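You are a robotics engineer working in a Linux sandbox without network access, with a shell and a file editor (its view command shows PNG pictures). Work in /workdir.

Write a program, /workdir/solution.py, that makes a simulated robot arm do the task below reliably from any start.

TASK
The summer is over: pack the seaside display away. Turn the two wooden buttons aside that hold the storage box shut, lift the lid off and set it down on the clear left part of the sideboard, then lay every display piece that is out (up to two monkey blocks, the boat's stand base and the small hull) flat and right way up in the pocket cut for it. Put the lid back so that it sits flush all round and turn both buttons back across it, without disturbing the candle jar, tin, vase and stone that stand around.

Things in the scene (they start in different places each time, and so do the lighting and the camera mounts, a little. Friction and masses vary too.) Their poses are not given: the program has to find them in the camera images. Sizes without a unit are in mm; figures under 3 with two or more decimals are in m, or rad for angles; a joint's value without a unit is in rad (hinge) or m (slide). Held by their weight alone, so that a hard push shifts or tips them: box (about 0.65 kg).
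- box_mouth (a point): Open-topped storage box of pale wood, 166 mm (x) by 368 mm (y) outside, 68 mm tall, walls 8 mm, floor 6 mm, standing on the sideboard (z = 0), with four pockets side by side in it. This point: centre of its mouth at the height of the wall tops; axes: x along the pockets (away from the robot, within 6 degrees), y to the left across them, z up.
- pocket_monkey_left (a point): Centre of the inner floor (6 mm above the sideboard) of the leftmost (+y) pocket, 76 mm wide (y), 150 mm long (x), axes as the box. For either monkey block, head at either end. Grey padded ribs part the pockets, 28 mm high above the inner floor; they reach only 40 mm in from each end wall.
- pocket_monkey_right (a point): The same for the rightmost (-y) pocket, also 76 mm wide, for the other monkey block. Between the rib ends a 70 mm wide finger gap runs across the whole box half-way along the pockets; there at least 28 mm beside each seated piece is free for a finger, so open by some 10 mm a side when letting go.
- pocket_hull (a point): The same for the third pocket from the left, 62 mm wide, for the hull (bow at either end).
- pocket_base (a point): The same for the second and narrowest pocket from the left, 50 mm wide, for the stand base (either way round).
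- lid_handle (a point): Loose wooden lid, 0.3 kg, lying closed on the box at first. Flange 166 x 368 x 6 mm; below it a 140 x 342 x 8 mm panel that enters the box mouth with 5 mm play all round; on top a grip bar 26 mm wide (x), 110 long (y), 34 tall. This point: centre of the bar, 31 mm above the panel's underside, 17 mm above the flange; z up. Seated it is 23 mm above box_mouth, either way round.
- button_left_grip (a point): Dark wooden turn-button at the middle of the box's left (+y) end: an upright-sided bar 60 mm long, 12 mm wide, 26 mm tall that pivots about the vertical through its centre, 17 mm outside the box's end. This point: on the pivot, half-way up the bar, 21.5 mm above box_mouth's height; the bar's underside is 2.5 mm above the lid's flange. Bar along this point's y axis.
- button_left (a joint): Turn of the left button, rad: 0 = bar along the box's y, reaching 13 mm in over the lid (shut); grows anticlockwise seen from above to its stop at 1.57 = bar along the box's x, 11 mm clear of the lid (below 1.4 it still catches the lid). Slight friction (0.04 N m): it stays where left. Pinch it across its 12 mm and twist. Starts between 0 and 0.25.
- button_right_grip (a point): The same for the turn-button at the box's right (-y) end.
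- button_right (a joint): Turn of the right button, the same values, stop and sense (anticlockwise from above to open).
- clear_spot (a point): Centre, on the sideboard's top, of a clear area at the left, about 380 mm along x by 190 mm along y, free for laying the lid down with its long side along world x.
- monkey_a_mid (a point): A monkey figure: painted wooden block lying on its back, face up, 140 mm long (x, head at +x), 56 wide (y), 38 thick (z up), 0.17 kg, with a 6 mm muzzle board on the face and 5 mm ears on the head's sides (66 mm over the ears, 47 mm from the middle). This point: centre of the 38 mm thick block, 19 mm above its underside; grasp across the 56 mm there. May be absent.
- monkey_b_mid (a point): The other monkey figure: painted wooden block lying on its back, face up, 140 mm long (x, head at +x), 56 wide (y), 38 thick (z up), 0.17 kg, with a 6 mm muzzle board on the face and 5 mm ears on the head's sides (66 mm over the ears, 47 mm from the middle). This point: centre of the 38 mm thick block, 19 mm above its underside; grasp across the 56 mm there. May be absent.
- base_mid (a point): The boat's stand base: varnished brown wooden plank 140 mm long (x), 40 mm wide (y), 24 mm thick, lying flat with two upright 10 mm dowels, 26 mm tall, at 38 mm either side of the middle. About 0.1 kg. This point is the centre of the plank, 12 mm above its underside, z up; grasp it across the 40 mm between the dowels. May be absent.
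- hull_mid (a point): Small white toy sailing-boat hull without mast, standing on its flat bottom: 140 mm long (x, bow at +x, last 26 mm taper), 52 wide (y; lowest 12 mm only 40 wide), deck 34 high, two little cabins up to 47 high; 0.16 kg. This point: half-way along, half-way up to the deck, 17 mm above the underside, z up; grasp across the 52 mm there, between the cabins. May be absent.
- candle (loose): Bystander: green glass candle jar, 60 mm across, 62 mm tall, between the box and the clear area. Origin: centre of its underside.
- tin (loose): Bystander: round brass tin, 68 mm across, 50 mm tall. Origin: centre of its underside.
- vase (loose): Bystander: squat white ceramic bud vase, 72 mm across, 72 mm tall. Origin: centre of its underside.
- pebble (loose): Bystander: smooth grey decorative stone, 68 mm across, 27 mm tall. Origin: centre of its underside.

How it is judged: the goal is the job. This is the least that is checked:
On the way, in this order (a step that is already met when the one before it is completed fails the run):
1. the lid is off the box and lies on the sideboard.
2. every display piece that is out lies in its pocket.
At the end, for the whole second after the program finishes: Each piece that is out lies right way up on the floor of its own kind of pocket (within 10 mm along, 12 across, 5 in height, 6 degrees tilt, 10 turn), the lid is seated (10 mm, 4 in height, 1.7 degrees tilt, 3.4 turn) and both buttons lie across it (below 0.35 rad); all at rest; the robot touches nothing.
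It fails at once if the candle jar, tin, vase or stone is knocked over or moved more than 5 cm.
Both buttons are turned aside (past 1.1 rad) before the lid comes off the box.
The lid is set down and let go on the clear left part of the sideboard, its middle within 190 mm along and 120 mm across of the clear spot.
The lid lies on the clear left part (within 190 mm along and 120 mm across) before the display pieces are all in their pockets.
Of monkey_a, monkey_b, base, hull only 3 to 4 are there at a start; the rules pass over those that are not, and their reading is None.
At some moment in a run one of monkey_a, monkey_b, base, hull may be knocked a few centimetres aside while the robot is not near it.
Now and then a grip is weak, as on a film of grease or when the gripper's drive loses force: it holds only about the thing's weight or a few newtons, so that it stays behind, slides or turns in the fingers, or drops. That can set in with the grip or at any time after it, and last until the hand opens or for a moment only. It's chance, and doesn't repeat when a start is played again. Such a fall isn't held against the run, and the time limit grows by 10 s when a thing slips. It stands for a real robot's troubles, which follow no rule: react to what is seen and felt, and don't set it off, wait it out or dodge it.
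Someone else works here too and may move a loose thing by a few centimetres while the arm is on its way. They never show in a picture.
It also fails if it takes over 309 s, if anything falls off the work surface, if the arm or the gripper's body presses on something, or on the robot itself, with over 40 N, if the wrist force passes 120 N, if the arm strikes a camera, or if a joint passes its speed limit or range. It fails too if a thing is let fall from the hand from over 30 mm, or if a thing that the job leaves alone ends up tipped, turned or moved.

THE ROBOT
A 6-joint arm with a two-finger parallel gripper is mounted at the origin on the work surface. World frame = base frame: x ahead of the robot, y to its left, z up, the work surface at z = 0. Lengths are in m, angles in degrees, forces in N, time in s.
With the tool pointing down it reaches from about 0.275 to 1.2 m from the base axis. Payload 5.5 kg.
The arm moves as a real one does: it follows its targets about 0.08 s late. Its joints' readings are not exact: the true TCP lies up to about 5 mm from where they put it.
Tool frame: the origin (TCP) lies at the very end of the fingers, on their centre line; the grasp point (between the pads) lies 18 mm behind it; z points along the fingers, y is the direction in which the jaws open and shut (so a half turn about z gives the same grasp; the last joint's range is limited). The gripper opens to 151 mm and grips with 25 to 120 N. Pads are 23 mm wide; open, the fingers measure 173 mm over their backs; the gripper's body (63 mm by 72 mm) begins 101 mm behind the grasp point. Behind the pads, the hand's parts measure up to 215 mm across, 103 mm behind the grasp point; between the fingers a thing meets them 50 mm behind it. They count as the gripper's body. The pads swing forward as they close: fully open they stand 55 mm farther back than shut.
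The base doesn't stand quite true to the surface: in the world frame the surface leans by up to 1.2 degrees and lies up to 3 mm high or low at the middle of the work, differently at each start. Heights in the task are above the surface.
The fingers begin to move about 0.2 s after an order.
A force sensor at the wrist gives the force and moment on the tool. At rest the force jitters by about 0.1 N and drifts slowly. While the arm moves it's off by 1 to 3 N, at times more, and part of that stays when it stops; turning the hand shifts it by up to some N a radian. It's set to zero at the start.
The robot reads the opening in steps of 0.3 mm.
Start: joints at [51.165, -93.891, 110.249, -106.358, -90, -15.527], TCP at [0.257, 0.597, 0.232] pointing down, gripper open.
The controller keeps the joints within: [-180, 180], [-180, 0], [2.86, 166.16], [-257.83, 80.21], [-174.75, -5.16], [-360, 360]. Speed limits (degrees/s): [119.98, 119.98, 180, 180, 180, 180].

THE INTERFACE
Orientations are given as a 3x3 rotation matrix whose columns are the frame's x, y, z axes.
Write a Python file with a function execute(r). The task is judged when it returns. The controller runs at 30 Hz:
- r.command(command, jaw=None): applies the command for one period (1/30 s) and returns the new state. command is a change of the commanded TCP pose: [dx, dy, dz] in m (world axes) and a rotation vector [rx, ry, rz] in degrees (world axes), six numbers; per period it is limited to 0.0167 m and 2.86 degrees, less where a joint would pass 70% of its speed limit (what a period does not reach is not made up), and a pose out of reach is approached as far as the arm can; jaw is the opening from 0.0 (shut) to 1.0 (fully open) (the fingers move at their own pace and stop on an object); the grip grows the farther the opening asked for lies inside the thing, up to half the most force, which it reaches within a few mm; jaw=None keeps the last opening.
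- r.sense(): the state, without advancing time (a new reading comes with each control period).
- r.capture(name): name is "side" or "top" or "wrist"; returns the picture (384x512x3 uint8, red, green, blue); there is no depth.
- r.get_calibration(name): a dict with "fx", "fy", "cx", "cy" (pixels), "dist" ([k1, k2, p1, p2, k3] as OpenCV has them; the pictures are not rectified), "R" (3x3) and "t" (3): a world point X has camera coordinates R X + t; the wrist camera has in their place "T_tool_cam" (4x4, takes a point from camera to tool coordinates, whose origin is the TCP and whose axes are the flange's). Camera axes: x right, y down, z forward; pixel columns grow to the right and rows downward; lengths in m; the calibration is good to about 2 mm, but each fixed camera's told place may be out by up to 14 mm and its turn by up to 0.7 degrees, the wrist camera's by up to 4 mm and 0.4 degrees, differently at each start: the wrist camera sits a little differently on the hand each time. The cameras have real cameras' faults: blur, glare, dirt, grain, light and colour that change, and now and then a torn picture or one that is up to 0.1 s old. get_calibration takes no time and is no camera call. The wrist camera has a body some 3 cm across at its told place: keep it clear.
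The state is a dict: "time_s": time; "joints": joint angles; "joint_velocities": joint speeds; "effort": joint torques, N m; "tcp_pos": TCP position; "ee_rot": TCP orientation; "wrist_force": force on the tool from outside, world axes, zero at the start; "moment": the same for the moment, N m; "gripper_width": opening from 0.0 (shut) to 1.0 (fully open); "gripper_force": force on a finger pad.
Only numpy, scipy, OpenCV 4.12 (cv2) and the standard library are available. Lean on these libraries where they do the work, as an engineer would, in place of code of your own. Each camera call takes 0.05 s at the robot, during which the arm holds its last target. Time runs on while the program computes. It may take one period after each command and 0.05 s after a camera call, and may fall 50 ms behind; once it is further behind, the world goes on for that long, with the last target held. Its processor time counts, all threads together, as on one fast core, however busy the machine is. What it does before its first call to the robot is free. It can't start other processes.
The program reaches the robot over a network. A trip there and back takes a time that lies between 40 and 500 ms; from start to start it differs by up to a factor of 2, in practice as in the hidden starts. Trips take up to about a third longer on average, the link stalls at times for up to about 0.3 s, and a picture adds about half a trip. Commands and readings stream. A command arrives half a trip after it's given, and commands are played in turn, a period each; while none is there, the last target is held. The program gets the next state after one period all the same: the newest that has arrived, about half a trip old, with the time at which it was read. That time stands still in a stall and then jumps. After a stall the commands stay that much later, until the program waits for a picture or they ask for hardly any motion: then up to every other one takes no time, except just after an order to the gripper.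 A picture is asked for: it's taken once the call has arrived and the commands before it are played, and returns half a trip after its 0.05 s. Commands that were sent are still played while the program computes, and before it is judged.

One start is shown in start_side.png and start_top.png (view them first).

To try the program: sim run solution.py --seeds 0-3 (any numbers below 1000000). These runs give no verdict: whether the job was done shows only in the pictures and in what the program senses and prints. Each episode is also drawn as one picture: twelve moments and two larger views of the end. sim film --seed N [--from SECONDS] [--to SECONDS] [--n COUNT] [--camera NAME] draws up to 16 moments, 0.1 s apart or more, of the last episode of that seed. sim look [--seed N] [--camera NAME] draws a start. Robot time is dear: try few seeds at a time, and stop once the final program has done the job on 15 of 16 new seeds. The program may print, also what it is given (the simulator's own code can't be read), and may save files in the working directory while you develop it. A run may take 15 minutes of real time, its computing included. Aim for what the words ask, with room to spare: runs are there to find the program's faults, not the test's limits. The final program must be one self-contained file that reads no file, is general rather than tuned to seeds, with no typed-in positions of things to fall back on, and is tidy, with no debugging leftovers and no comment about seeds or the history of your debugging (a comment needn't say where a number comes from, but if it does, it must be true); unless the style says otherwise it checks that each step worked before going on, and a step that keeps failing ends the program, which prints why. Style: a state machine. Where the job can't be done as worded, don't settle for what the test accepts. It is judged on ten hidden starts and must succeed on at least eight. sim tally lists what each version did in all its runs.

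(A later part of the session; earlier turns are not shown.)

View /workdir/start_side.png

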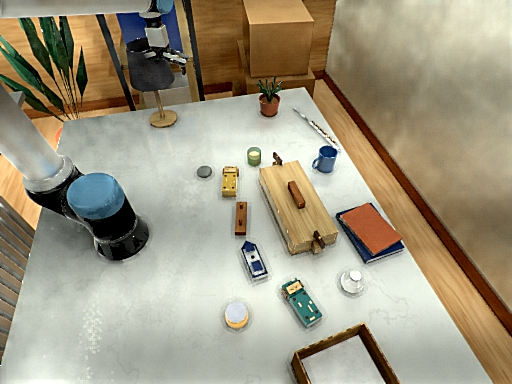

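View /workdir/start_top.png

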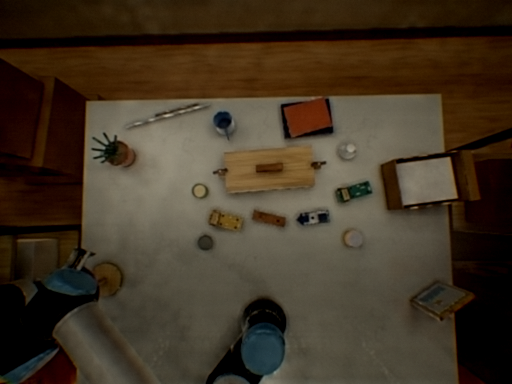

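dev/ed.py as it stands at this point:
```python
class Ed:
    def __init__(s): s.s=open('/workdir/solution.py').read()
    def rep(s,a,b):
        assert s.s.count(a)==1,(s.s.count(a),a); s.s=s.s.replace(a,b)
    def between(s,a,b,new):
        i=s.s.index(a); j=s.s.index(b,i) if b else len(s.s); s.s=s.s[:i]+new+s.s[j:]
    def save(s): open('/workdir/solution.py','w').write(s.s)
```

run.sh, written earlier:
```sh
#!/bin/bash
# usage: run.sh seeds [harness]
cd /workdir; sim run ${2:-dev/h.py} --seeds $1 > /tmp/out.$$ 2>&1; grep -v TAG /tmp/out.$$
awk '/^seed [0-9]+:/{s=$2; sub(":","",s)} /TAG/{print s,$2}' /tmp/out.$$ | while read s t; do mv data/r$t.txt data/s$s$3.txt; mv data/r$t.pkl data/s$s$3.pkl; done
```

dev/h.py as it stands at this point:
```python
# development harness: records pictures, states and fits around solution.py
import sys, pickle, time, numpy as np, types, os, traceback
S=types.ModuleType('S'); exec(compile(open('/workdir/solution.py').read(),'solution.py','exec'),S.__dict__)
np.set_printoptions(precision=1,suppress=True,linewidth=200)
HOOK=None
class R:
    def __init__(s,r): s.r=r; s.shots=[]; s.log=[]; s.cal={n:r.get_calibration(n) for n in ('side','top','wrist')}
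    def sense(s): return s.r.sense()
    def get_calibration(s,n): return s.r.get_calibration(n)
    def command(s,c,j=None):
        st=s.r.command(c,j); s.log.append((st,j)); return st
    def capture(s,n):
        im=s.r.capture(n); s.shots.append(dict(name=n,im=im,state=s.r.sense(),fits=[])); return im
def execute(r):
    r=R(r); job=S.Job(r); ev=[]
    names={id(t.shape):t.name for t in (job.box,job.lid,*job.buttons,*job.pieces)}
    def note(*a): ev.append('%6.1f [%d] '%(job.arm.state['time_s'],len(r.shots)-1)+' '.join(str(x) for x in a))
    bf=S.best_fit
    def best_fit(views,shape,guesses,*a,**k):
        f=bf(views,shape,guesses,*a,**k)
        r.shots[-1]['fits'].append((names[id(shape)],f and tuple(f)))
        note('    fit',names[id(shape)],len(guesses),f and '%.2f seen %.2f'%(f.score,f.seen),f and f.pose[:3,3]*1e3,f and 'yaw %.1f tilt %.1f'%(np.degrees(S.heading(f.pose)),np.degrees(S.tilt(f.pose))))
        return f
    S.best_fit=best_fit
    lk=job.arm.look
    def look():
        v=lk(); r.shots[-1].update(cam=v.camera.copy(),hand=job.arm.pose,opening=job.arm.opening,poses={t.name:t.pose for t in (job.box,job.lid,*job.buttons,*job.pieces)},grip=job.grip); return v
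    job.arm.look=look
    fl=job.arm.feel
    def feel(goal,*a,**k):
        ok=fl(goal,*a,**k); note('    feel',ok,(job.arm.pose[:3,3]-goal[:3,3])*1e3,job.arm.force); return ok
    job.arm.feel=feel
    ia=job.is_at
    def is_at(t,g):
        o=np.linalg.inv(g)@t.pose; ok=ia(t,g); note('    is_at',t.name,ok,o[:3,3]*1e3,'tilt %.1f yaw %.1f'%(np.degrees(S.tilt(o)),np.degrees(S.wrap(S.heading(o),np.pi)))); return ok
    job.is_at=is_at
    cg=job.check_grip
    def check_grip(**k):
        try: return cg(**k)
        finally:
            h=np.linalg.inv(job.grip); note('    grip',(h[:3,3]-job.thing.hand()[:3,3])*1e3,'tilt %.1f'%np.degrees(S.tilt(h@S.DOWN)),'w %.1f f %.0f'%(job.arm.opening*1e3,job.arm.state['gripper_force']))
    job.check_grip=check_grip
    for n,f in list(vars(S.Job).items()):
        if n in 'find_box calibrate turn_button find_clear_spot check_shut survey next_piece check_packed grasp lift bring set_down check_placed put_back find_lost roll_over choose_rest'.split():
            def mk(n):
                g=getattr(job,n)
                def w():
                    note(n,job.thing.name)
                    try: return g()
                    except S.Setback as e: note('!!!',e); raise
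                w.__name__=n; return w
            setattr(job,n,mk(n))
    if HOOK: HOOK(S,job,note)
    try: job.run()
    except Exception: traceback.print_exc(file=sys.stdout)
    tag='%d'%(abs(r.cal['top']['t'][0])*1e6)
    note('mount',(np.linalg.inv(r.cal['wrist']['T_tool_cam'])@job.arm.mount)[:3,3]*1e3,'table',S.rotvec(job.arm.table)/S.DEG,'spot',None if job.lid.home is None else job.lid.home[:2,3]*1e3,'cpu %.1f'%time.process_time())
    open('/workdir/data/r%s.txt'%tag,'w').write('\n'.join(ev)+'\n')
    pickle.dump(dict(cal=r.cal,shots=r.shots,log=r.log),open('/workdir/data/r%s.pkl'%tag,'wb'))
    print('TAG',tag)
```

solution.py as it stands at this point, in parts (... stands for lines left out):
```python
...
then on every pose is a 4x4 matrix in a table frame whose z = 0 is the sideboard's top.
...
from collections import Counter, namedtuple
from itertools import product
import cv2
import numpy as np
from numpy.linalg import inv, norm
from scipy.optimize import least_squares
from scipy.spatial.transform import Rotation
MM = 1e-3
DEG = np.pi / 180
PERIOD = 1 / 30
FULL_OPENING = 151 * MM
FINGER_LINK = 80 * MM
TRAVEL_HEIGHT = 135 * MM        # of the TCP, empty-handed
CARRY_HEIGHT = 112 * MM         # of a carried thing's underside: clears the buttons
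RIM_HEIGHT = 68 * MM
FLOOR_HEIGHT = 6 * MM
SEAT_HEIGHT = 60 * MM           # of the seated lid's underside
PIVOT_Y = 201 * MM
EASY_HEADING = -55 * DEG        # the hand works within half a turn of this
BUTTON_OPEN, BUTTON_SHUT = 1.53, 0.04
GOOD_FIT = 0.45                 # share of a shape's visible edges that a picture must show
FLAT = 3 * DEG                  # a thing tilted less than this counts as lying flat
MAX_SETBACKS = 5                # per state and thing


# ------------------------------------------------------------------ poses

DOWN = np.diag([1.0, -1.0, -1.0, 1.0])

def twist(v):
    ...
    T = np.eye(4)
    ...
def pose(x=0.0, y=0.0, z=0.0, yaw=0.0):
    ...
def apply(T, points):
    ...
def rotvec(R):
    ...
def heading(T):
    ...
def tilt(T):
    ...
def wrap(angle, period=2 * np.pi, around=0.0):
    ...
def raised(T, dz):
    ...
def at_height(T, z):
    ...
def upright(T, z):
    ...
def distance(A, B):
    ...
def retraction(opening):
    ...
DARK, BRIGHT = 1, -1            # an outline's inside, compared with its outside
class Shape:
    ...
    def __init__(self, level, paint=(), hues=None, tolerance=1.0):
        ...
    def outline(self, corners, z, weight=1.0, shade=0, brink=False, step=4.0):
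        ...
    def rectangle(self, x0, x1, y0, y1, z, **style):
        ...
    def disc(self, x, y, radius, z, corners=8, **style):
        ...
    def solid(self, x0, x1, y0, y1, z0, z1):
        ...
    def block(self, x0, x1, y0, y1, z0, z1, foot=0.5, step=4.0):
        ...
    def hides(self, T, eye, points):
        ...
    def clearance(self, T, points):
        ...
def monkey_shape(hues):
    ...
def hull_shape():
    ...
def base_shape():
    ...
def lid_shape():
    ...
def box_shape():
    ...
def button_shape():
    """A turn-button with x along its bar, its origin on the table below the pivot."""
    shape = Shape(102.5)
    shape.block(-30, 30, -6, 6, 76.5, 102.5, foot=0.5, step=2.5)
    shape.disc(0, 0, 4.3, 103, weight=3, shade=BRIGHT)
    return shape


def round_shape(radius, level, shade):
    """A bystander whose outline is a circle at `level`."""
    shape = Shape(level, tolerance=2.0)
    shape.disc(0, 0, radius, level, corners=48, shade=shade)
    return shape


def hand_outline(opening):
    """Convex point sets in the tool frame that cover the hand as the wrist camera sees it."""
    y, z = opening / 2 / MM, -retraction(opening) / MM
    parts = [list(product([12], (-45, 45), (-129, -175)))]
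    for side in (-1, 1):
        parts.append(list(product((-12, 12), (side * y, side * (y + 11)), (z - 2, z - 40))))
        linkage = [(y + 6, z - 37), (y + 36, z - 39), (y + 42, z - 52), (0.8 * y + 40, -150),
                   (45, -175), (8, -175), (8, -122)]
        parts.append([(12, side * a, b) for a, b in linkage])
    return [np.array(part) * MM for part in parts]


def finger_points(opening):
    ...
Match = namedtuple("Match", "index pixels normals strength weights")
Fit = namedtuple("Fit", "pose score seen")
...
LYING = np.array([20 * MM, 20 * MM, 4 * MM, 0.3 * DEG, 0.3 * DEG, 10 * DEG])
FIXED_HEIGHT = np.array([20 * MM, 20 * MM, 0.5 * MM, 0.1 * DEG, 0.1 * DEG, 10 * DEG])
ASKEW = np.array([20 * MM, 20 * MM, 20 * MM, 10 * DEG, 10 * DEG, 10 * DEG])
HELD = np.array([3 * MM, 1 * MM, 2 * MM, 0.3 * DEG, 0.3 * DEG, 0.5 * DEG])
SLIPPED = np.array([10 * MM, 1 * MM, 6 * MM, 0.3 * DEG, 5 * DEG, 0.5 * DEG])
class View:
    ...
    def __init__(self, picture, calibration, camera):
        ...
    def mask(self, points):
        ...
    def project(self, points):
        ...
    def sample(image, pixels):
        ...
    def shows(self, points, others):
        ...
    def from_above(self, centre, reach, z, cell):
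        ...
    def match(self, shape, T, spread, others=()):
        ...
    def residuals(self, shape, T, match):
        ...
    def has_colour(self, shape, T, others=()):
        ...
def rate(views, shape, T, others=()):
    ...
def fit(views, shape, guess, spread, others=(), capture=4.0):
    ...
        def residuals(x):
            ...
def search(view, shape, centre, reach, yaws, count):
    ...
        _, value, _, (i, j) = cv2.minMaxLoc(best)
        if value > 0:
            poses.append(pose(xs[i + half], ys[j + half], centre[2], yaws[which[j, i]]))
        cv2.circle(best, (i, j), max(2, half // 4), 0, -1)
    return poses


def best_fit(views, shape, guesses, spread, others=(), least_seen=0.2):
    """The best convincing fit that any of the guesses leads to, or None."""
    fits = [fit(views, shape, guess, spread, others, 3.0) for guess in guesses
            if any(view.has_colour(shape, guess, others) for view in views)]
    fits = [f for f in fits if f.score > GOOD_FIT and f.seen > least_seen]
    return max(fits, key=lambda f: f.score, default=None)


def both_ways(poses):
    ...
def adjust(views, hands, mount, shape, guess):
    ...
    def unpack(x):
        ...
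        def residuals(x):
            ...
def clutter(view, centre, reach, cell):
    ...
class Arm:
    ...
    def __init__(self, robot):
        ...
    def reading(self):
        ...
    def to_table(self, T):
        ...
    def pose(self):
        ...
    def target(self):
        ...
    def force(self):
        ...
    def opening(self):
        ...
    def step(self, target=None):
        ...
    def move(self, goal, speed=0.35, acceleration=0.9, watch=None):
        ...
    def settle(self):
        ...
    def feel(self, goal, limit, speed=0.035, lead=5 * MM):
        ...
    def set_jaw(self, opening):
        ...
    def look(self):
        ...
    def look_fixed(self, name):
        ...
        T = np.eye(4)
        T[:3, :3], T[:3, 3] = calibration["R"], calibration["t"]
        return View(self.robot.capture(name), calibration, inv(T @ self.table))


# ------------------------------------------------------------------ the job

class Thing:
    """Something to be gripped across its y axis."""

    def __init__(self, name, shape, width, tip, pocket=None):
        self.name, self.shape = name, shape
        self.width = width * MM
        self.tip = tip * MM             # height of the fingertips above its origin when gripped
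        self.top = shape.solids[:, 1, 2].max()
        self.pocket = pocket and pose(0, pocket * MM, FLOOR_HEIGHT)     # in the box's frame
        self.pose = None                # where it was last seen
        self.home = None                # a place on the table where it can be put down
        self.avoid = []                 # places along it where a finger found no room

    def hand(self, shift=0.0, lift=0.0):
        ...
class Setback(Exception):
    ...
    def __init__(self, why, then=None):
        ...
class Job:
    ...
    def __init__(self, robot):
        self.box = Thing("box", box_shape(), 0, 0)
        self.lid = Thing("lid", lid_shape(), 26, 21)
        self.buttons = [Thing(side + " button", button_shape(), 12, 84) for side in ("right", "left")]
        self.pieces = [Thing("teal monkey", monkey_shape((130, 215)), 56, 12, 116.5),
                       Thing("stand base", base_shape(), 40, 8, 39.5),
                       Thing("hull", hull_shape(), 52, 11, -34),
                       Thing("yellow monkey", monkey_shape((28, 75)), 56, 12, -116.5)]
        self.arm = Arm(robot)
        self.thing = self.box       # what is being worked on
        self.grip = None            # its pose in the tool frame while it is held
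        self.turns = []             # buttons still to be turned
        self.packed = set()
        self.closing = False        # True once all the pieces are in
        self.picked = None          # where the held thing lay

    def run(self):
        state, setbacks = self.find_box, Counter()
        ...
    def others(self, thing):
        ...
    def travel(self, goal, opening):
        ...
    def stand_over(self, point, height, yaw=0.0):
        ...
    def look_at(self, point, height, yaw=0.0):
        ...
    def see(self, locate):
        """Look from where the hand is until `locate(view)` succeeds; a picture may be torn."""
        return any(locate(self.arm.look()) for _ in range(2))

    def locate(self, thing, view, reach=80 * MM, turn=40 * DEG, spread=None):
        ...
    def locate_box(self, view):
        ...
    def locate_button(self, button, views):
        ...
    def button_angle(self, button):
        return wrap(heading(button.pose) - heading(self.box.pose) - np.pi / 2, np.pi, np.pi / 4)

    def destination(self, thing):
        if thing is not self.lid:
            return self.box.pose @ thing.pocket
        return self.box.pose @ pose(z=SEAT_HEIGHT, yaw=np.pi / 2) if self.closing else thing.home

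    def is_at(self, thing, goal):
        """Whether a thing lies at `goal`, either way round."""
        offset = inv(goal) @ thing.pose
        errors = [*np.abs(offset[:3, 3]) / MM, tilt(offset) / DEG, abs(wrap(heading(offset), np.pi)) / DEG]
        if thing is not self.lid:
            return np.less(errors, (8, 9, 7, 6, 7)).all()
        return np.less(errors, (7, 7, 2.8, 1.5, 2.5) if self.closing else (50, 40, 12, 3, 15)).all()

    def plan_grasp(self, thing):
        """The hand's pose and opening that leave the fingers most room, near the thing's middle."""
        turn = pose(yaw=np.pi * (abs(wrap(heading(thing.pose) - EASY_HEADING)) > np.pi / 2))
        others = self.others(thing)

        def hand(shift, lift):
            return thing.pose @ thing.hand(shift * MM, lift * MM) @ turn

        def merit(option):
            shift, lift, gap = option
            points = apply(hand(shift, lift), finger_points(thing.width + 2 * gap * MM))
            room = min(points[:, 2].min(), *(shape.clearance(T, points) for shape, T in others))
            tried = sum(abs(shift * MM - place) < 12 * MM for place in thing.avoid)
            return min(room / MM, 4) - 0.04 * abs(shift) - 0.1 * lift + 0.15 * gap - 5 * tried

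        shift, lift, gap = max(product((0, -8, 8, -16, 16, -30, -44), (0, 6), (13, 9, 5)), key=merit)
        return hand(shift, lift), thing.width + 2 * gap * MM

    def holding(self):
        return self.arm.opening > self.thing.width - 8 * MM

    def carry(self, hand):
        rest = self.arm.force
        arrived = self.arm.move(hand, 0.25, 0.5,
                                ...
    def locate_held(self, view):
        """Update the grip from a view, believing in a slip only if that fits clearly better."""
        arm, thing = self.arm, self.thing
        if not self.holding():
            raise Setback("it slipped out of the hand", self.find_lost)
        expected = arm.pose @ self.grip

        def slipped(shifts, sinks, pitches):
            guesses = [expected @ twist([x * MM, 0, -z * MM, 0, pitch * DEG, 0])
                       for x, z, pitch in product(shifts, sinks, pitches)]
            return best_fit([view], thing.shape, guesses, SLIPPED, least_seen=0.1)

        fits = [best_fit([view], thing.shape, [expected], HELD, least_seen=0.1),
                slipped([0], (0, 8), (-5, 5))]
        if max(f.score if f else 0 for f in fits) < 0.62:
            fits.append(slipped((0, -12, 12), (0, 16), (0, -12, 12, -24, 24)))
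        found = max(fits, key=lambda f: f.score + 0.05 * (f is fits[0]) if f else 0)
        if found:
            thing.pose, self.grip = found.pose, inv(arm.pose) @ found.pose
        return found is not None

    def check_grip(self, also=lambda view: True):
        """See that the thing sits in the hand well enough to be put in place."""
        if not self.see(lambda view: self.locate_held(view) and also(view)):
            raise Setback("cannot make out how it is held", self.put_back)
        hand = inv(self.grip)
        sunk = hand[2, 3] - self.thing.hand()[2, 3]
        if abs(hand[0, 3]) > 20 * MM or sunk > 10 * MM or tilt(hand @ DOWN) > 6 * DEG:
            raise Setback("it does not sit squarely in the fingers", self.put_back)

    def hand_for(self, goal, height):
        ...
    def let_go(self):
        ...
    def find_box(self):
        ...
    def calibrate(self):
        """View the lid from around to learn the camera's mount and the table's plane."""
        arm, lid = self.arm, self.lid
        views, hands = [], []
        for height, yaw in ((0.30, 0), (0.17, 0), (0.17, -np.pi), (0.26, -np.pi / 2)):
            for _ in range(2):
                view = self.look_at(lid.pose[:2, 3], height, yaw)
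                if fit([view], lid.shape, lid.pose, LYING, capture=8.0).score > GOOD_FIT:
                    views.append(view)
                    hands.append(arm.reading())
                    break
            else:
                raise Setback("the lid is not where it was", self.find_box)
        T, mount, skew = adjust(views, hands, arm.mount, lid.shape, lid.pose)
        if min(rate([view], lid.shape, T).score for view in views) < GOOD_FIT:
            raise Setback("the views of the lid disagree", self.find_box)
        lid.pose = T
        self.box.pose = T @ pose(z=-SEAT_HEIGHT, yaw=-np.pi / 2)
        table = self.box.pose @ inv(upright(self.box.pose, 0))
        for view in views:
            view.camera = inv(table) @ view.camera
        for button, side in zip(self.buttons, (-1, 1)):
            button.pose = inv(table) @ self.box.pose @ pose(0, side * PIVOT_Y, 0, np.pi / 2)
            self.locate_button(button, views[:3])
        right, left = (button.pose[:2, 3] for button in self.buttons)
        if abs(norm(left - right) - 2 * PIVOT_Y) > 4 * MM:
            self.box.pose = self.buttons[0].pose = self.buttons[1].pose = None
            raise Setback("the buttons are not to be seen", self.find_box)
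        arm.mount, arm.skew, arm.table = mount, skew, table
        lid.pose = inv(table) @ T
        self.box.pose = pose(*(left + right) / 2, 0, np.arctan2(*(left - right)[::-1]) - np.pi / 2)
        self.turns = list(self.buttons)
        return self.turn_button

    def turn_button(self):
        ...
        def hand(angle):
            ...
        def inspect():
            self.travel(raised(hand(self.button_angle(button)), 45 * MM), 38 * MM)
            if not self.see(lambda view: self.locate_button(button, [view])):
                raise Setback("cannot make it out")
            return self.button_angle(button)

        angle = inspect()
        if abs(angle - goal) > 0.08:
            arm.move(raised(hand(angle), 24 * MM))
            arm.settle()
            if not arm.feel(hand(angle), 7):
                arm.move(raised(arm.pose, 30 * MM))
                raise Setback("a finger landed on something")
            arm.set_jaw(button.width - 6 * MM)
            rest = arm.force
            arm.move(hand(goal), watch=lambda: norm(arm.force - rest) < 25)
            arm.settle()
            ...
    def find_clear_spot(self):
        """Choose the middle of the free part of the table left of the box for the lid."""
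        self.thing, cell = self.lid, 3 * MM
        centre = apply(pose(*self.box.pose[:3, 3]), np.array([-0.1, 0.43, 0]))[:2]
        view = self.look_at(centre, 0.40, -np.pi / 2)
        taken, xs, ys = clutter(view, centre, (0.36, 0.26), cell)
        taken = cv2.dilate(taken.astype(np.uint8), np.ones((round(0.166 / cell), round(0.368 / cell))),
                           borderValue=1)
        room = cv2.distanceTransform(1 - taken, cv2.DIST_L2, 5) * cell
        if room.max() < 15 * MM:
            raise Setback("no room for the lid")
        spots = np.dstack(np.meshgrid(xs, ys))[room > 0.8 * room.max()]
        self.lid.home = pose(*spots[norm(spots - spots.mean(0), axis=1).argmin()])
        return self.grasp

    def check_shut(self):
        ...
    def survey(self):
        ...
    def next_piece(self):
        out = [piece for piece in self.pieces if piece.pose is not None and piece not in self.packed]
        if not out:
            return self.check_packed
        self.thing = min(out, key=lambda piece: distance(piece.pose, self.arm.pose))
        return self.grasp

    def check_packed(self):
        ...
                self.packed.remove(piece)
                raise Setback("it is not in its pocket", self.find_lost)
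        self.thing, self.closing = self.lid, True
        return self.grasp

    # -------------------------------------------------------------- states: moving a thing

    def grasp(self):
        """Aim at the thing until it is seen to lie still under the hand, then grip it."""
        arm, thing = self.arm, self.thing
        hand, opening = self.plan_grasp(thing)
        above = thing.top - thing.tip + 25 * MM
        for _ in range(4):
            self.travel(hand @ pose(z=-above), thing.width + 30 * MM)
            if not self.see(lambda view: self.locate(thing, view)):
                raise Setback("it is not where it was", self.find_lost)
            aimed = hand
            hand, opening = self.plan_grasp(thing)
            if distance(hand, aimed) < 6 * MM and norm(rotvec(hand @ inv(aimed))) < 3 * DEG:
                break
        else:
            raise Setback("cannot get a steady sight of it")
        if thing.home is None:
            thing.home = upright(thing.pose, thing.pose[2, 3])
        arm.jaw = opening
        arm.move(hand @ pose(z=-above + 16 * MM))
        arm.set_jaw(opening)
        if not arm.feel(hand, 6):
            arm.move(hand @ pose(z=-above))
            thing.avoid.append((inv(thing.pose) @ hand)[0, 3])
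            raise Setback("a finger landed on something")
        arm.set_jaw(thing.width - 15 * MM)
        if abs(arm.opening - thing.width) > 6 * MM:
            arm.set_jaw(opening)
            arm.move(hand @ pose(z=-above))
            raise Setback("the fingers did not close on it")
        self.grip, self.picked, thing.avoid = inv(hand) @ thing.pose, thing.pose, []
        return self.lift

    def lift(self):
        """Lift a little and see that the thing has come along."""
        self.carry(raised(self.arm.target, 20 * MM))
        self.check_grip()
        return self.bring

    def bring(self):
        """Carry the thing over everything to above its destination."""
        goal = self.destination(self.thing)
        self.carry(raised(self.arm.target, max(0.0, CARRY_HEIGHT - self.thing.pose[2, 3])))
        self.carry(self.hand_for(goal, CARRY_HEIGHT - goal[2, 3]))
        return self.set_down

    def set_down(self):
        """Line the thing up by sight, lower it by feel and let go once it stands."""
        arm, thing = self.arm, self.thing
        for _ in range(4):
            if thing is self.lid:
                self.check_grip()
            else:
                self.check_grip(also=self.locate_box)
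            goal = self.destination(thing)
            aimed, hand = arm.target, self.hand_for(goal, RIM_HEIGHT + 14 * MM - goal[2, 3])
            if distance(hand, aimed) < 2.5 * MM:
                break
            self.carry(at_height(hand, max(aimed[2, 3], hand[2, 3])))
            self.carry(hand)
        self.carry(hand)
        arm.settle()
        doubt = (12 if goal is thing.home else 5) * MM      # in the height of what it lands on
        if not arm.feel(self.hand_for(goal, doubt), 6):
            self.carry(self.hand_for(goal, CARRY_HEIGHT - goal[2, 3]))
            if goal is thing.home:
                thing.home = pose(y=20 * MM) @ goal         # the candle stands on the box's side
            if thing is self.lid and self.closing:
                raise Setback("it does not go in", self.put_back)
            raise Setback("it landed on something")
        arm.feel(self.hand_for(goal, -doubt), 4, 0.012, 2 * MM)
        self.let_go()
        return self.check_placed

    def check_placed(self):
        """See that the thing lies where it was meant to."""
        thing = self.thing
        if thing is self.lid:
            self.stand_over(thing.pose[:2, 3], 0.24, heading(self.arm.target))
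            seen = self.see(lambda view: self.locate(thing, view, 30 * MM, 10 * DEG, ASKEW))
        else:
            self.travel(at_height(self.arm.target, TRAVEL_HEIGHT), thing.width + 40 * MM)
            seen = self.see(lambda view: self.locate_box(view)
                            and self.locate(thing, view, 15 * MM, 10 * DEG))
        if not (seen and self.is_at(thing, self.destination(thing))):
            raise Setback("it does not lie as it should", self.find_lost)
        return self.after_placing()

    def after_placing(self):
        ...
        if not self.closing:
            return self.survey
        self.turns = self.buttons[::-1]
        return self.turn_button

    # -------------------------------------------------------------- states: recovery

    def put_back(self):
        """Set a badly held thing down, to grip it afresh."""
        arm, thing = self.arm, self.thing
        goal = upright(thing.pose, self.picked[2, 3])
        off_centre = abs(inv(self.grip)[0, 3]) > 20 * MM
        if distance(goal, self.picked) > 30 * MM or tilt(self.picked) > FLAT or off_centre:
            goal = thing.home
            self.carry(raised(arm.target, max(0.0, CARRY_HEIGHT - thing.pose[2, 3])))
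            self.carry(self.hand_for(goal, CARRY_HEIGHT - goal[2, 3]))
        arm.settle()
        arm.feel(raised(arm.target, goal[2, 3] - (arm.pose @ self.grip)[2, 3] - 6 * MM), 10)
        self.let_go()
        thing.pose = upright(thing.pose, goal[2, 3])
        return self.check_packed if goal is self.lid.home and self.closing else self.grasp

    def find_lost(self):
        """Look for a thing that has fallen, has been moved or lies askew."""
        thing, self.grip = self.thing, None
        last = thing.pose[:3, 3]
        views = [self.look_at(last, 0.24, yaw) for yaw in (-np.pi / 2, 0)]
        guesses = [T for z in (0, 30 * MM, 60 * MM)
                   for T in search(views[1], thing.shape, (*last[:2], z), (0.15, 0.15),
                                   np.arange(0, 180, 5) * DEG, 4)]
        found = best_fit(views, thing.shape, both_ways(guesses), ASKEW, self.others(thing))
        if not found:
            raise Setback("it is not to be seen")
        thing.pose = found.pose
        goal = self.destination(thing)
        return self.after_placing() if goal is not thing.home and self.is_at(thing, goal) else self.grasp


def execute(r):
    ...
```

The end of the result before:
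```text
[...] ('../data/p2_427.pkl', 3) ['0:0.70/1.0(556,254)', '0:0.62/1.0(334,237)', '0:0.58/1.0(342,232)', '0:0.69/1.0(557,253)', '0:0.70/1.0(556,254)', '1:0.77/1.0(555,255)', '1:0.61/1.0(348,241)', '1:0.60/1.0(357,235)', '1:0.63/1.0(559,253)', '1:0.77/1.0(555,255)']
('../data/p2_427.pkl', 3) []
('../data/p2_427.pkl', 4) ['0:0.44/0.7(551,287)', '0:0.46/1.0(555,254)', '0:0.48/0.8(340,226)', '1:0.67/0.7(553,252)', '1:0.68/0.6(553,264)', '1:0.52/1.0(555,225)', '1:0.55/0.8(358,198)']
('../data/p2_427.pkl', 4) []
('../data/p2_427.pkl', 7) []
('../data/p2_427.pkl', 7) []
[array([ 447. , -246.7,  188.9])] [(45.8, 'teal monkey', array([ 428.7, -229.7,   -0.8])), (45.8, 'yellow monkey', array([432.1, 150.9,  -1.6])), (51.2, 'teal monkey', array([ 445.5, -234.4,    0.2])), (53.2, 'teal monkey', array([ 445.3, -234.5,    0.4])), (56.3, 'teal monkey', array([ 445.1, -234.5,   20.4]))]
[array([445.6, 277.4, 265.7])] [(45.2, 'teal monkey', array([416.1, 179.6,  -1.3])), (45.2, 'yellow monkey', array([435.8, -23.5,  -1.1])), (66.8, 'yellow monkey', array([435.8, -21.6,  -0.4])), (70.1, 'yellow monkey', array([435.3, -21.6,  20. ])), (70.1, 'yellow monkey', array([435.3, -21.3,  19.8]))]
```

```bash
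cd /workdir/dev; python3 - <<'E'
from ed import Ed
e=Ed()
e.between("def round_shape","def hand_outline",'''def round_shapes(radius, level, shade, body_radius, height):
    """The circle by which a round bystander is recognised, and its body."""
    ring, body = Shape(level, tolerance=2.0), Shape(height)
    ring.disc(0, 0, radius, level, corners=48, shade=shade)
    for angle in np.arange(10, 90, 14) * DEG:
        x, y = body_radius * np.cos(angle), body_radius * np.sin(angle)
        body.solid(-x, x, -y, y, -height, height)
    return ring, body


''')
e.rep('''    def __init__(self, name, shape, width, tip, pocket=None):''','''    def __init__(self, name, shape, width, tip, pocket=None, span=(-16, 16)):''')
e.rep('''        self.home = None                # a place on the table where it can be put down
''','''        self.shifts = [shift for shift in range(-48, 49, 8) if span[0] <= shift <= span[1]]
        self.hemmed_in = False          # whether a neighbour keeps the fingers from its middle
''')
e.between('''        self.pieces = [Thing("teal''',"        self.arm = Arm",'''        self.pieces = [Thing("teal monkey", monkey_shape((130, 215)), 56, 12, 116.5, (-48, 16)),
                       Thing("stand base", base_shape(), 40, 8, 39.5, (-48, 48)),
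                       Thing("hull", hull_shape(), 52, 11, -34, (-48, 32)),
                       Thing("yellow monkey", monkey_shape((28, 75)), 56, 12, -116.5, (-48, 16))]
        self.round_things = [round_shapes(34, 14, DARK, 35, 27), round_shapes(30.5, 56, 0, 35, 72)]
''')
e.rep('''        self.picked = None          # where the held thing lay
''','''        self.picked = None          # where the held thing lay
        self.places = []            # places on the table from which a piece was easily gripped
        self.clear_spot = None
''')
e.rep("if self.closing else thing.home","if self.closing else self.clear_spot")
e.rep("self.lid.home = pose(*spots","self.clear_spot = pose(*spots")
e.rep("np.array([-0.1, 0.43, 0])","np.array([-0.08, 0.43, 0])")
e.rep("(0.36, 0.26), cell","(0.34, 0.26), cell")
e.rep("[room > 0.8 * room.max()]","[room > min(0.8 * room.max(), 40 * MM)]")
e.between("    def plan_grasp","    def holding",'''    def neighbours(self, thing, view):
        """Bodies and poses of the round bystanders that the view shows near a thing."""
        known, found = self.others(None), []
        for ring, body in self.round_things:
            for T in search(view, ring, (*thing.pose[:2, 3], 0), (0.12, 0.12), [0], 5):
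                middle = apply(T, np.array([[0, 0, 10 * MM]]))
                if min(shape.clearance(P, middle) for shape, P in known + found) > 24 * MM:
                    seen = fit([view], ring, T, FIXED_HEIGHT, known, 1.5)
                    if seen.score > 0.52 and seen.seen > 0.45:
                        found.append((body, seen.pose))
        return found

    def plan_grasp(self, thing, neighbours=()):
        """The grasp that leaves the fingers enough room and is nearest the thing's middle."""
        turn = pose(yaw=np.pi * (abs(wrap(heading(thing.pose) - EASY_HEADING)) > np.pi / 2))
        others = [(shape, T) for shape, T in (*self.others(thing), *neighbours)
                  if distance(T, thing.pose) < 0.3]

        def hand(shift, lift):
            return thing.pose @ thing.hand(shift * MM, lift * MM) @ turn

        def merit(option):
            shift, lift, gap = option
            points = apply(hand(shift, lift), finger_points(thing.width + 2 * gap * MM))
            room = min([points[:, 2].min(), *(shape.clearance(T, points) for shape, T in others)])
            tried = sum(abs(shift * MM - place) < 12 * MM for place in thing.avoid)
            return min(room / MM, 4) - 0.04 * abs(shift) - 0.1 * lift + 0.15 * gap - 5 * tried

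        shift, lift, gap = max(product(thing.shifts, (0, 6), (13, 9, 5)), key=merit)
        return Grasp(hand(shift, lift), thing.width + 2 * gap * MM, shift * MM)

''')
e.rep('''class Thing:''','''Grasp = namedtuple("Grasp", "hand opening shift")


class Thing:''')
e.rep("MAX_SETBACKS =","OFF_CENTRE = 20 * MM            # a grip farther from the middle does not fit between the ribs\nMAX_SETBACKS =")
e.rep("if abs(hand[0, 3]) > 20 * MM or sunk","if abs(hand[0, 3]) > OFF_CENTRE or sunk")
e.rep("fits = [best_fit([view], thing.shape, [expected], HELD, least_seen=0.1),","fits = [best_fit([view], thing.shape, [expected], HELD, least_seen=0.1, capture=1.5),")
e.rep("others=(), least_seen=0.2):","others=(), least_seen=0.2, capture=3.0):")
e.rep("spread, others, 3.0) for guess","spread, others, capture) for guess")
e.rep("key=lambda piece: distance(piece.pose, self.arm.pose))","key=lambda piece: (piece.hemmed_in, distance(piece.pose, self.arm.pose)))")
e.between("    def grasp(self)","    def bring(self)",'''    def aim(self):
        """Sight the thing from just above until it lies where expected; returns the grasp."""
        thing = self.thing
        for _ in range(4):
            hand = self.plan_grasp(thing).hand
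            lookout = pose(z=max(thing.top + 25 * MM, 88 * MM - thing.pose[2, 3]))
            # From a little way back the camera looks straight down on a piece and sees all round it.
            offset = pose(-40 * MM, -10 * MM) if thing is not self.lid else np.eye(4)
            self.travel(thing.pose @ lookout @ pose(yaw=heading(inv(thing.pose) @ hand)) @ DOWN @ offset,
                        thing.width + 30 * MM)
            before = thing.pose
            if not self.see(lambda view: self.locate(thing, view)):
                raise Setback("it is not where it was", self.find_lost)
            if (distance(thing.pose, before) < 15 * MM
                    and abs(wrap(heading(thing.pose) - heading(before), np.pi)) < 8 * DEG):
                return self.plan_grasp(thing, self.neighbours(thing, self.view))
        raise Setback("cannot get a steady sight of it")

    def grasp(self):
        """Lower the open fingers around the thing by feel and close them."""
        arm, thing = self.arm, self.thing
        hand, opening, shift = self.aim()
        first_time = not thing.hemmed_in
        thing.hemmed_in = abs(shift) > OFF_CENTRE
        if thing.hemmed_in and first_time and not self.places:
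            return self.next_piece      # another piece first: its place can be used to change grip
        above = hand @ pose(z=(inv(hand) @ arm.target)[2, 3])
        arm.jaw = opening
        arm.move(above)
        arm.set_jaw(opening)
        if not arm.feel(hand, 5):
            arm.move(above)
            thing.avoid.append(shift)
            raise Setback("a finger landed on something")
        arm.set_jaw(thing.width - 15 * MM)
        if abs(arm.opening - thing.width) > 6 * MM or arm.state["gripper_force"] < 15:
            arm.set_jaw(opening)
            arm.move(above)
            raise Setback("the fingers did not get a firm hold")
        self.grip, self.picked, thing.avoid = inv(hand) @ thing.pose, thing.pose, []
        if thing is not self.lid and not thing.hemmed_in and self.on_table(thing):
            self.places.append(upright(thing.pose, thing.pose[2, 3]))
        return self.lift

    def lift(self):
        """Lift a little and see that the thing has come along."""
        self.carry(raised(self.arm.target, 20 * MM))
        self.check_grip()
        return self.bring

''')
e.rep('''        return any(locate(self.arm.look()) for _ in range(2))
''','''        for _ in range(2):
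            self.view = self.arm.look()
            if locate(self.view):
                return True
        return False
''')
e.rep('''        self.turns = []  ''','''        self.view = None            # the last picture that `see` took
        self.turns = []  ''')
e.rep('''    def is_at(self''','''    def on_table(self, thing):
        """Whether a thing lies flat on the table, outside the box."""
        offset = np.abs(inv(self.box.pose) @ thing.pose)[:2, 3]
        return tilt(thing.pose) < FLAT and thing.pose[2, 3] < 10 * MM and (offset > (0.083, 0.184)).any()

    def is_at(self''')
e.rep("doubt = (12 if goal is thing.home else 5)","doubt = (12 if goal is self.clear_spot else 6)")
e.rep('''            if goal is thing.home:
                thing.home = pose(y=20 * MM) @ goal         # the candle stands on the box's side
''','''            if goal is self.clear_spot:
                self.clear_spot = pose(y=20 * MM) @ goal    # the candle stands on the box's side
''')
e.rep("self.stand_over(thing.pose[:2, 3], 0.24, heading(self.arm.target))","self.stand_over(thing.pose[:2, 3], 0.20 if self.closing else 0.28)")
e.between("    def put_back","        arm.settle()\n        arm.feel(raised",'''    def put_back(self):
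        """Set a badly held thing down, to grip it afresh."""
        arm, thing = self.arm, self.thing
        goal = upright(thing.pose, self.picked[2, 3])
        if distance(goal, self.picked) > 30 * MM or tilt(self.picked) > FLAT or thing.hemmed_in:
            goal = self.clear_spot if thing is self.lid else self.free_place()
            self.carry(raised(arm.target, max(0.0, CARRY_HEIGHT - thing.pose[2, 3])))
            self.carry(self.hand_for(goal, CARRY_HEIGHT - goal[2, 3]))
''')
e.rep("return self.check_packed if goal is self.lid.home and self.closing else self.grasp","return self.check_packed if goal is self.clear_spot and self.closing else self.grasp")
e.rep("if goal is not thing.home and","if goal is not self.clear_spot and")
e.rep('''    def holding(self)''','''    def free_place(self):
        """A nearby place on the table with room to put the held piece down and grip it again."""
        piece, others = self.thing, self.others(self.thing)

        def merit(place):
            room = min(shape.clearance(T, apply(place, piece.shape.points)) for shape, T in others)
            return min(room, 25 * MM) - 0.02 * distance(place, piece.pose)

        return max(self.places, key=merit, default=self.picked)

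    def holding(self)''')
e.rep("if thing is not self.lid and self.closing","") if False else None
e.save()
E
sed -i "s/None if job.lid.home is None else job.lid.home\[:2,3\]/None if job.clear_spot is None else job.clear_spot[:2,3]/" h.py
python3 - <<'E'
s=open('/workdir/dev/h.py').read()
s=s.replace("    if HOOK:","""    nb=job.neighbours
    def neighbours(*a):
        f=nb(*a); note('    neighbours',[T[:2,3]*1e3 for _,T in f]); return f
    job.neighbours=neighbours
    am=job.aim
    def aim():
        g=am(); note('    grasp shift %.0f gap %.0f'%(g.shift*1e3,(g.opening-job.thing.width)*500)); return g
    job.aim=aim
    if HOOK:""")
open('/workdir/dev/h.py','w').write(s)
E
cat > drop.py <<'E'
# test harness: opens the fingers once per piece somewhere along its way to the box
exec(open('/workdir/dev/h.py').read())
def HOOK(S,job,note):
    rng=np.random.default_rng(int(abs(job.arm.robot.cal['top']['t'][0])*1e6)); plan={}; st=dict(n=0)
    cmd=job.arm.robot.command
    def command(c,j):
        t=job.thing
        if job.grip is not None and t in job.pieces and t.name not in plan.get('done',()):
            d=plan.setdefault(t.name,rng.uniform(.01,.17))
            P=job.arm.pose@job.grip
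            if np.linalg.norm((P-job.destination(t))[:2,3])<d and P[2,3]>.09:
                plan.setdefault('done',[]).append(t.name); st['n']=7; note('DROP',t.name,P[:3,3]*1e3,'%.0f'%(d*1e3))
        if st['n']: st['n']-=1; j=(t.width+.004)/.151
        return cmd(c,j)
    job.arm.robot.command=command
E
cd ..; (dev/run.sh 1 > /tmp/a.txt &  dev/run.sh 5-7 dev/drop.py d > /tmp/b.txt; wait); cat /tmp/a.txt /tmp/b.txt
```

```text
seed 1: ran (238.04 s, 7.97 s of it while the program computed)
  peaks (forces smoothed over 0.04 s; joint_speed as a share of its limit): {'wrist_N': 51.7, 'joint_speed': 0.55}; upsets: ['base knocked at 41.4 s']
  printed:
    62 s: grasp (hull): a finger landed on something
    74 s: grasp (hull): a finger landed on something
    86 s: grasp (hull): a finger landed on something
    114 s: lift (stand base): it does not sit squarely in the fingers
    138 s: grasp (stand base): a finger landed on something
    150 s: grasp (stand base): a finger landed on something
    176 s: lift (hull): it does not sit squarely in the fingers
    Packed 3 pieces and shut the box in 236 s.
seed 1 drawn, picture: /workdir/pics/film_14_1.png
1 run
seed 5: ran (92.35 s, 6.22 s of it while the program computed)
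  peaks (forces smoothed over 0.04 s; joint_speed as a share of its limit): {'wrist_N': 17.86, 'joint_speed': 0.55}; upsets: ['hull knocked at 59.5 s']
  printed:
    52 s: grasp (hull): it is not where it was
    58 s: grasp (hull): it is not where it was
    62 s: find_lost (hull): it is not to be seen
    67 s: find_lost (hull): it is not to be seen
    71 s: find_lost (hull): it is not to be seen
    78 s: grasp (hull): it is not where it was
    84 s: grasp (hull): it is not where it was
    91 s: grasp (hull): it is not where it was
    Giving up: grasp (hull) keeps failing: it is not where it was
seed 6: ran (177.01 s, 9.8 s of it while the program computed)
  peaks (forces smoothed over 0.04 s; joint_speed as a share of its limit): {'wrist_N': 16.03, 'joint_speed': 0.56}; upsets: ['monkey_a knocked at 20.4 s']
  printed:
    60 s: set_down (stand base): it slipped out of the hand
    71 s: grasp (stand base): the fingers did not get a firm hold
    79 s: set_down (stand base): it does not sit squarely in the fingers
    89 s: lift (stand base): it fell out of the hand
    106 s: set_down (yellow monkey): it slipped out of the hand
    121 s: bring (teal monkey): it fell out of the hand
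    Packed 3 pieces and shut the box in 175 s.
seed 7: ran (174.22 s, 10.3 s of it while the program computed)
  peaks (forces smoothed over 0.04 s; joint_speed as a share of its limit): {'wrist_N': 45.54, 'joint_speed': 0.56}; upsets: ['monkey_b knocked at 31.2 s']
  printed:
    57 s: set_down (hull): it slipped out of the hand
    73 s: set_down (stand base): it slipped out of the hand
    88 s: set_down (yellow monkey): it slipped out of the hand
    98 s: lift (yellow monkey): it bumped into something
    99 s: lift (yellow monkey): it does not sit squarely in the fingers
    135 s: set_down (teal monkey): it slipped out of the hand
    Packed 4 pieces and shut the box in 172 s.
seed 5 drawn, picture: /workdir/pics/film_17_5.png
seed 6 drawn, picture: /workdir/pics/film_17_6.png
seed 7 drawn, picture: /workdir/pics/film_17_7.png
3 run
```

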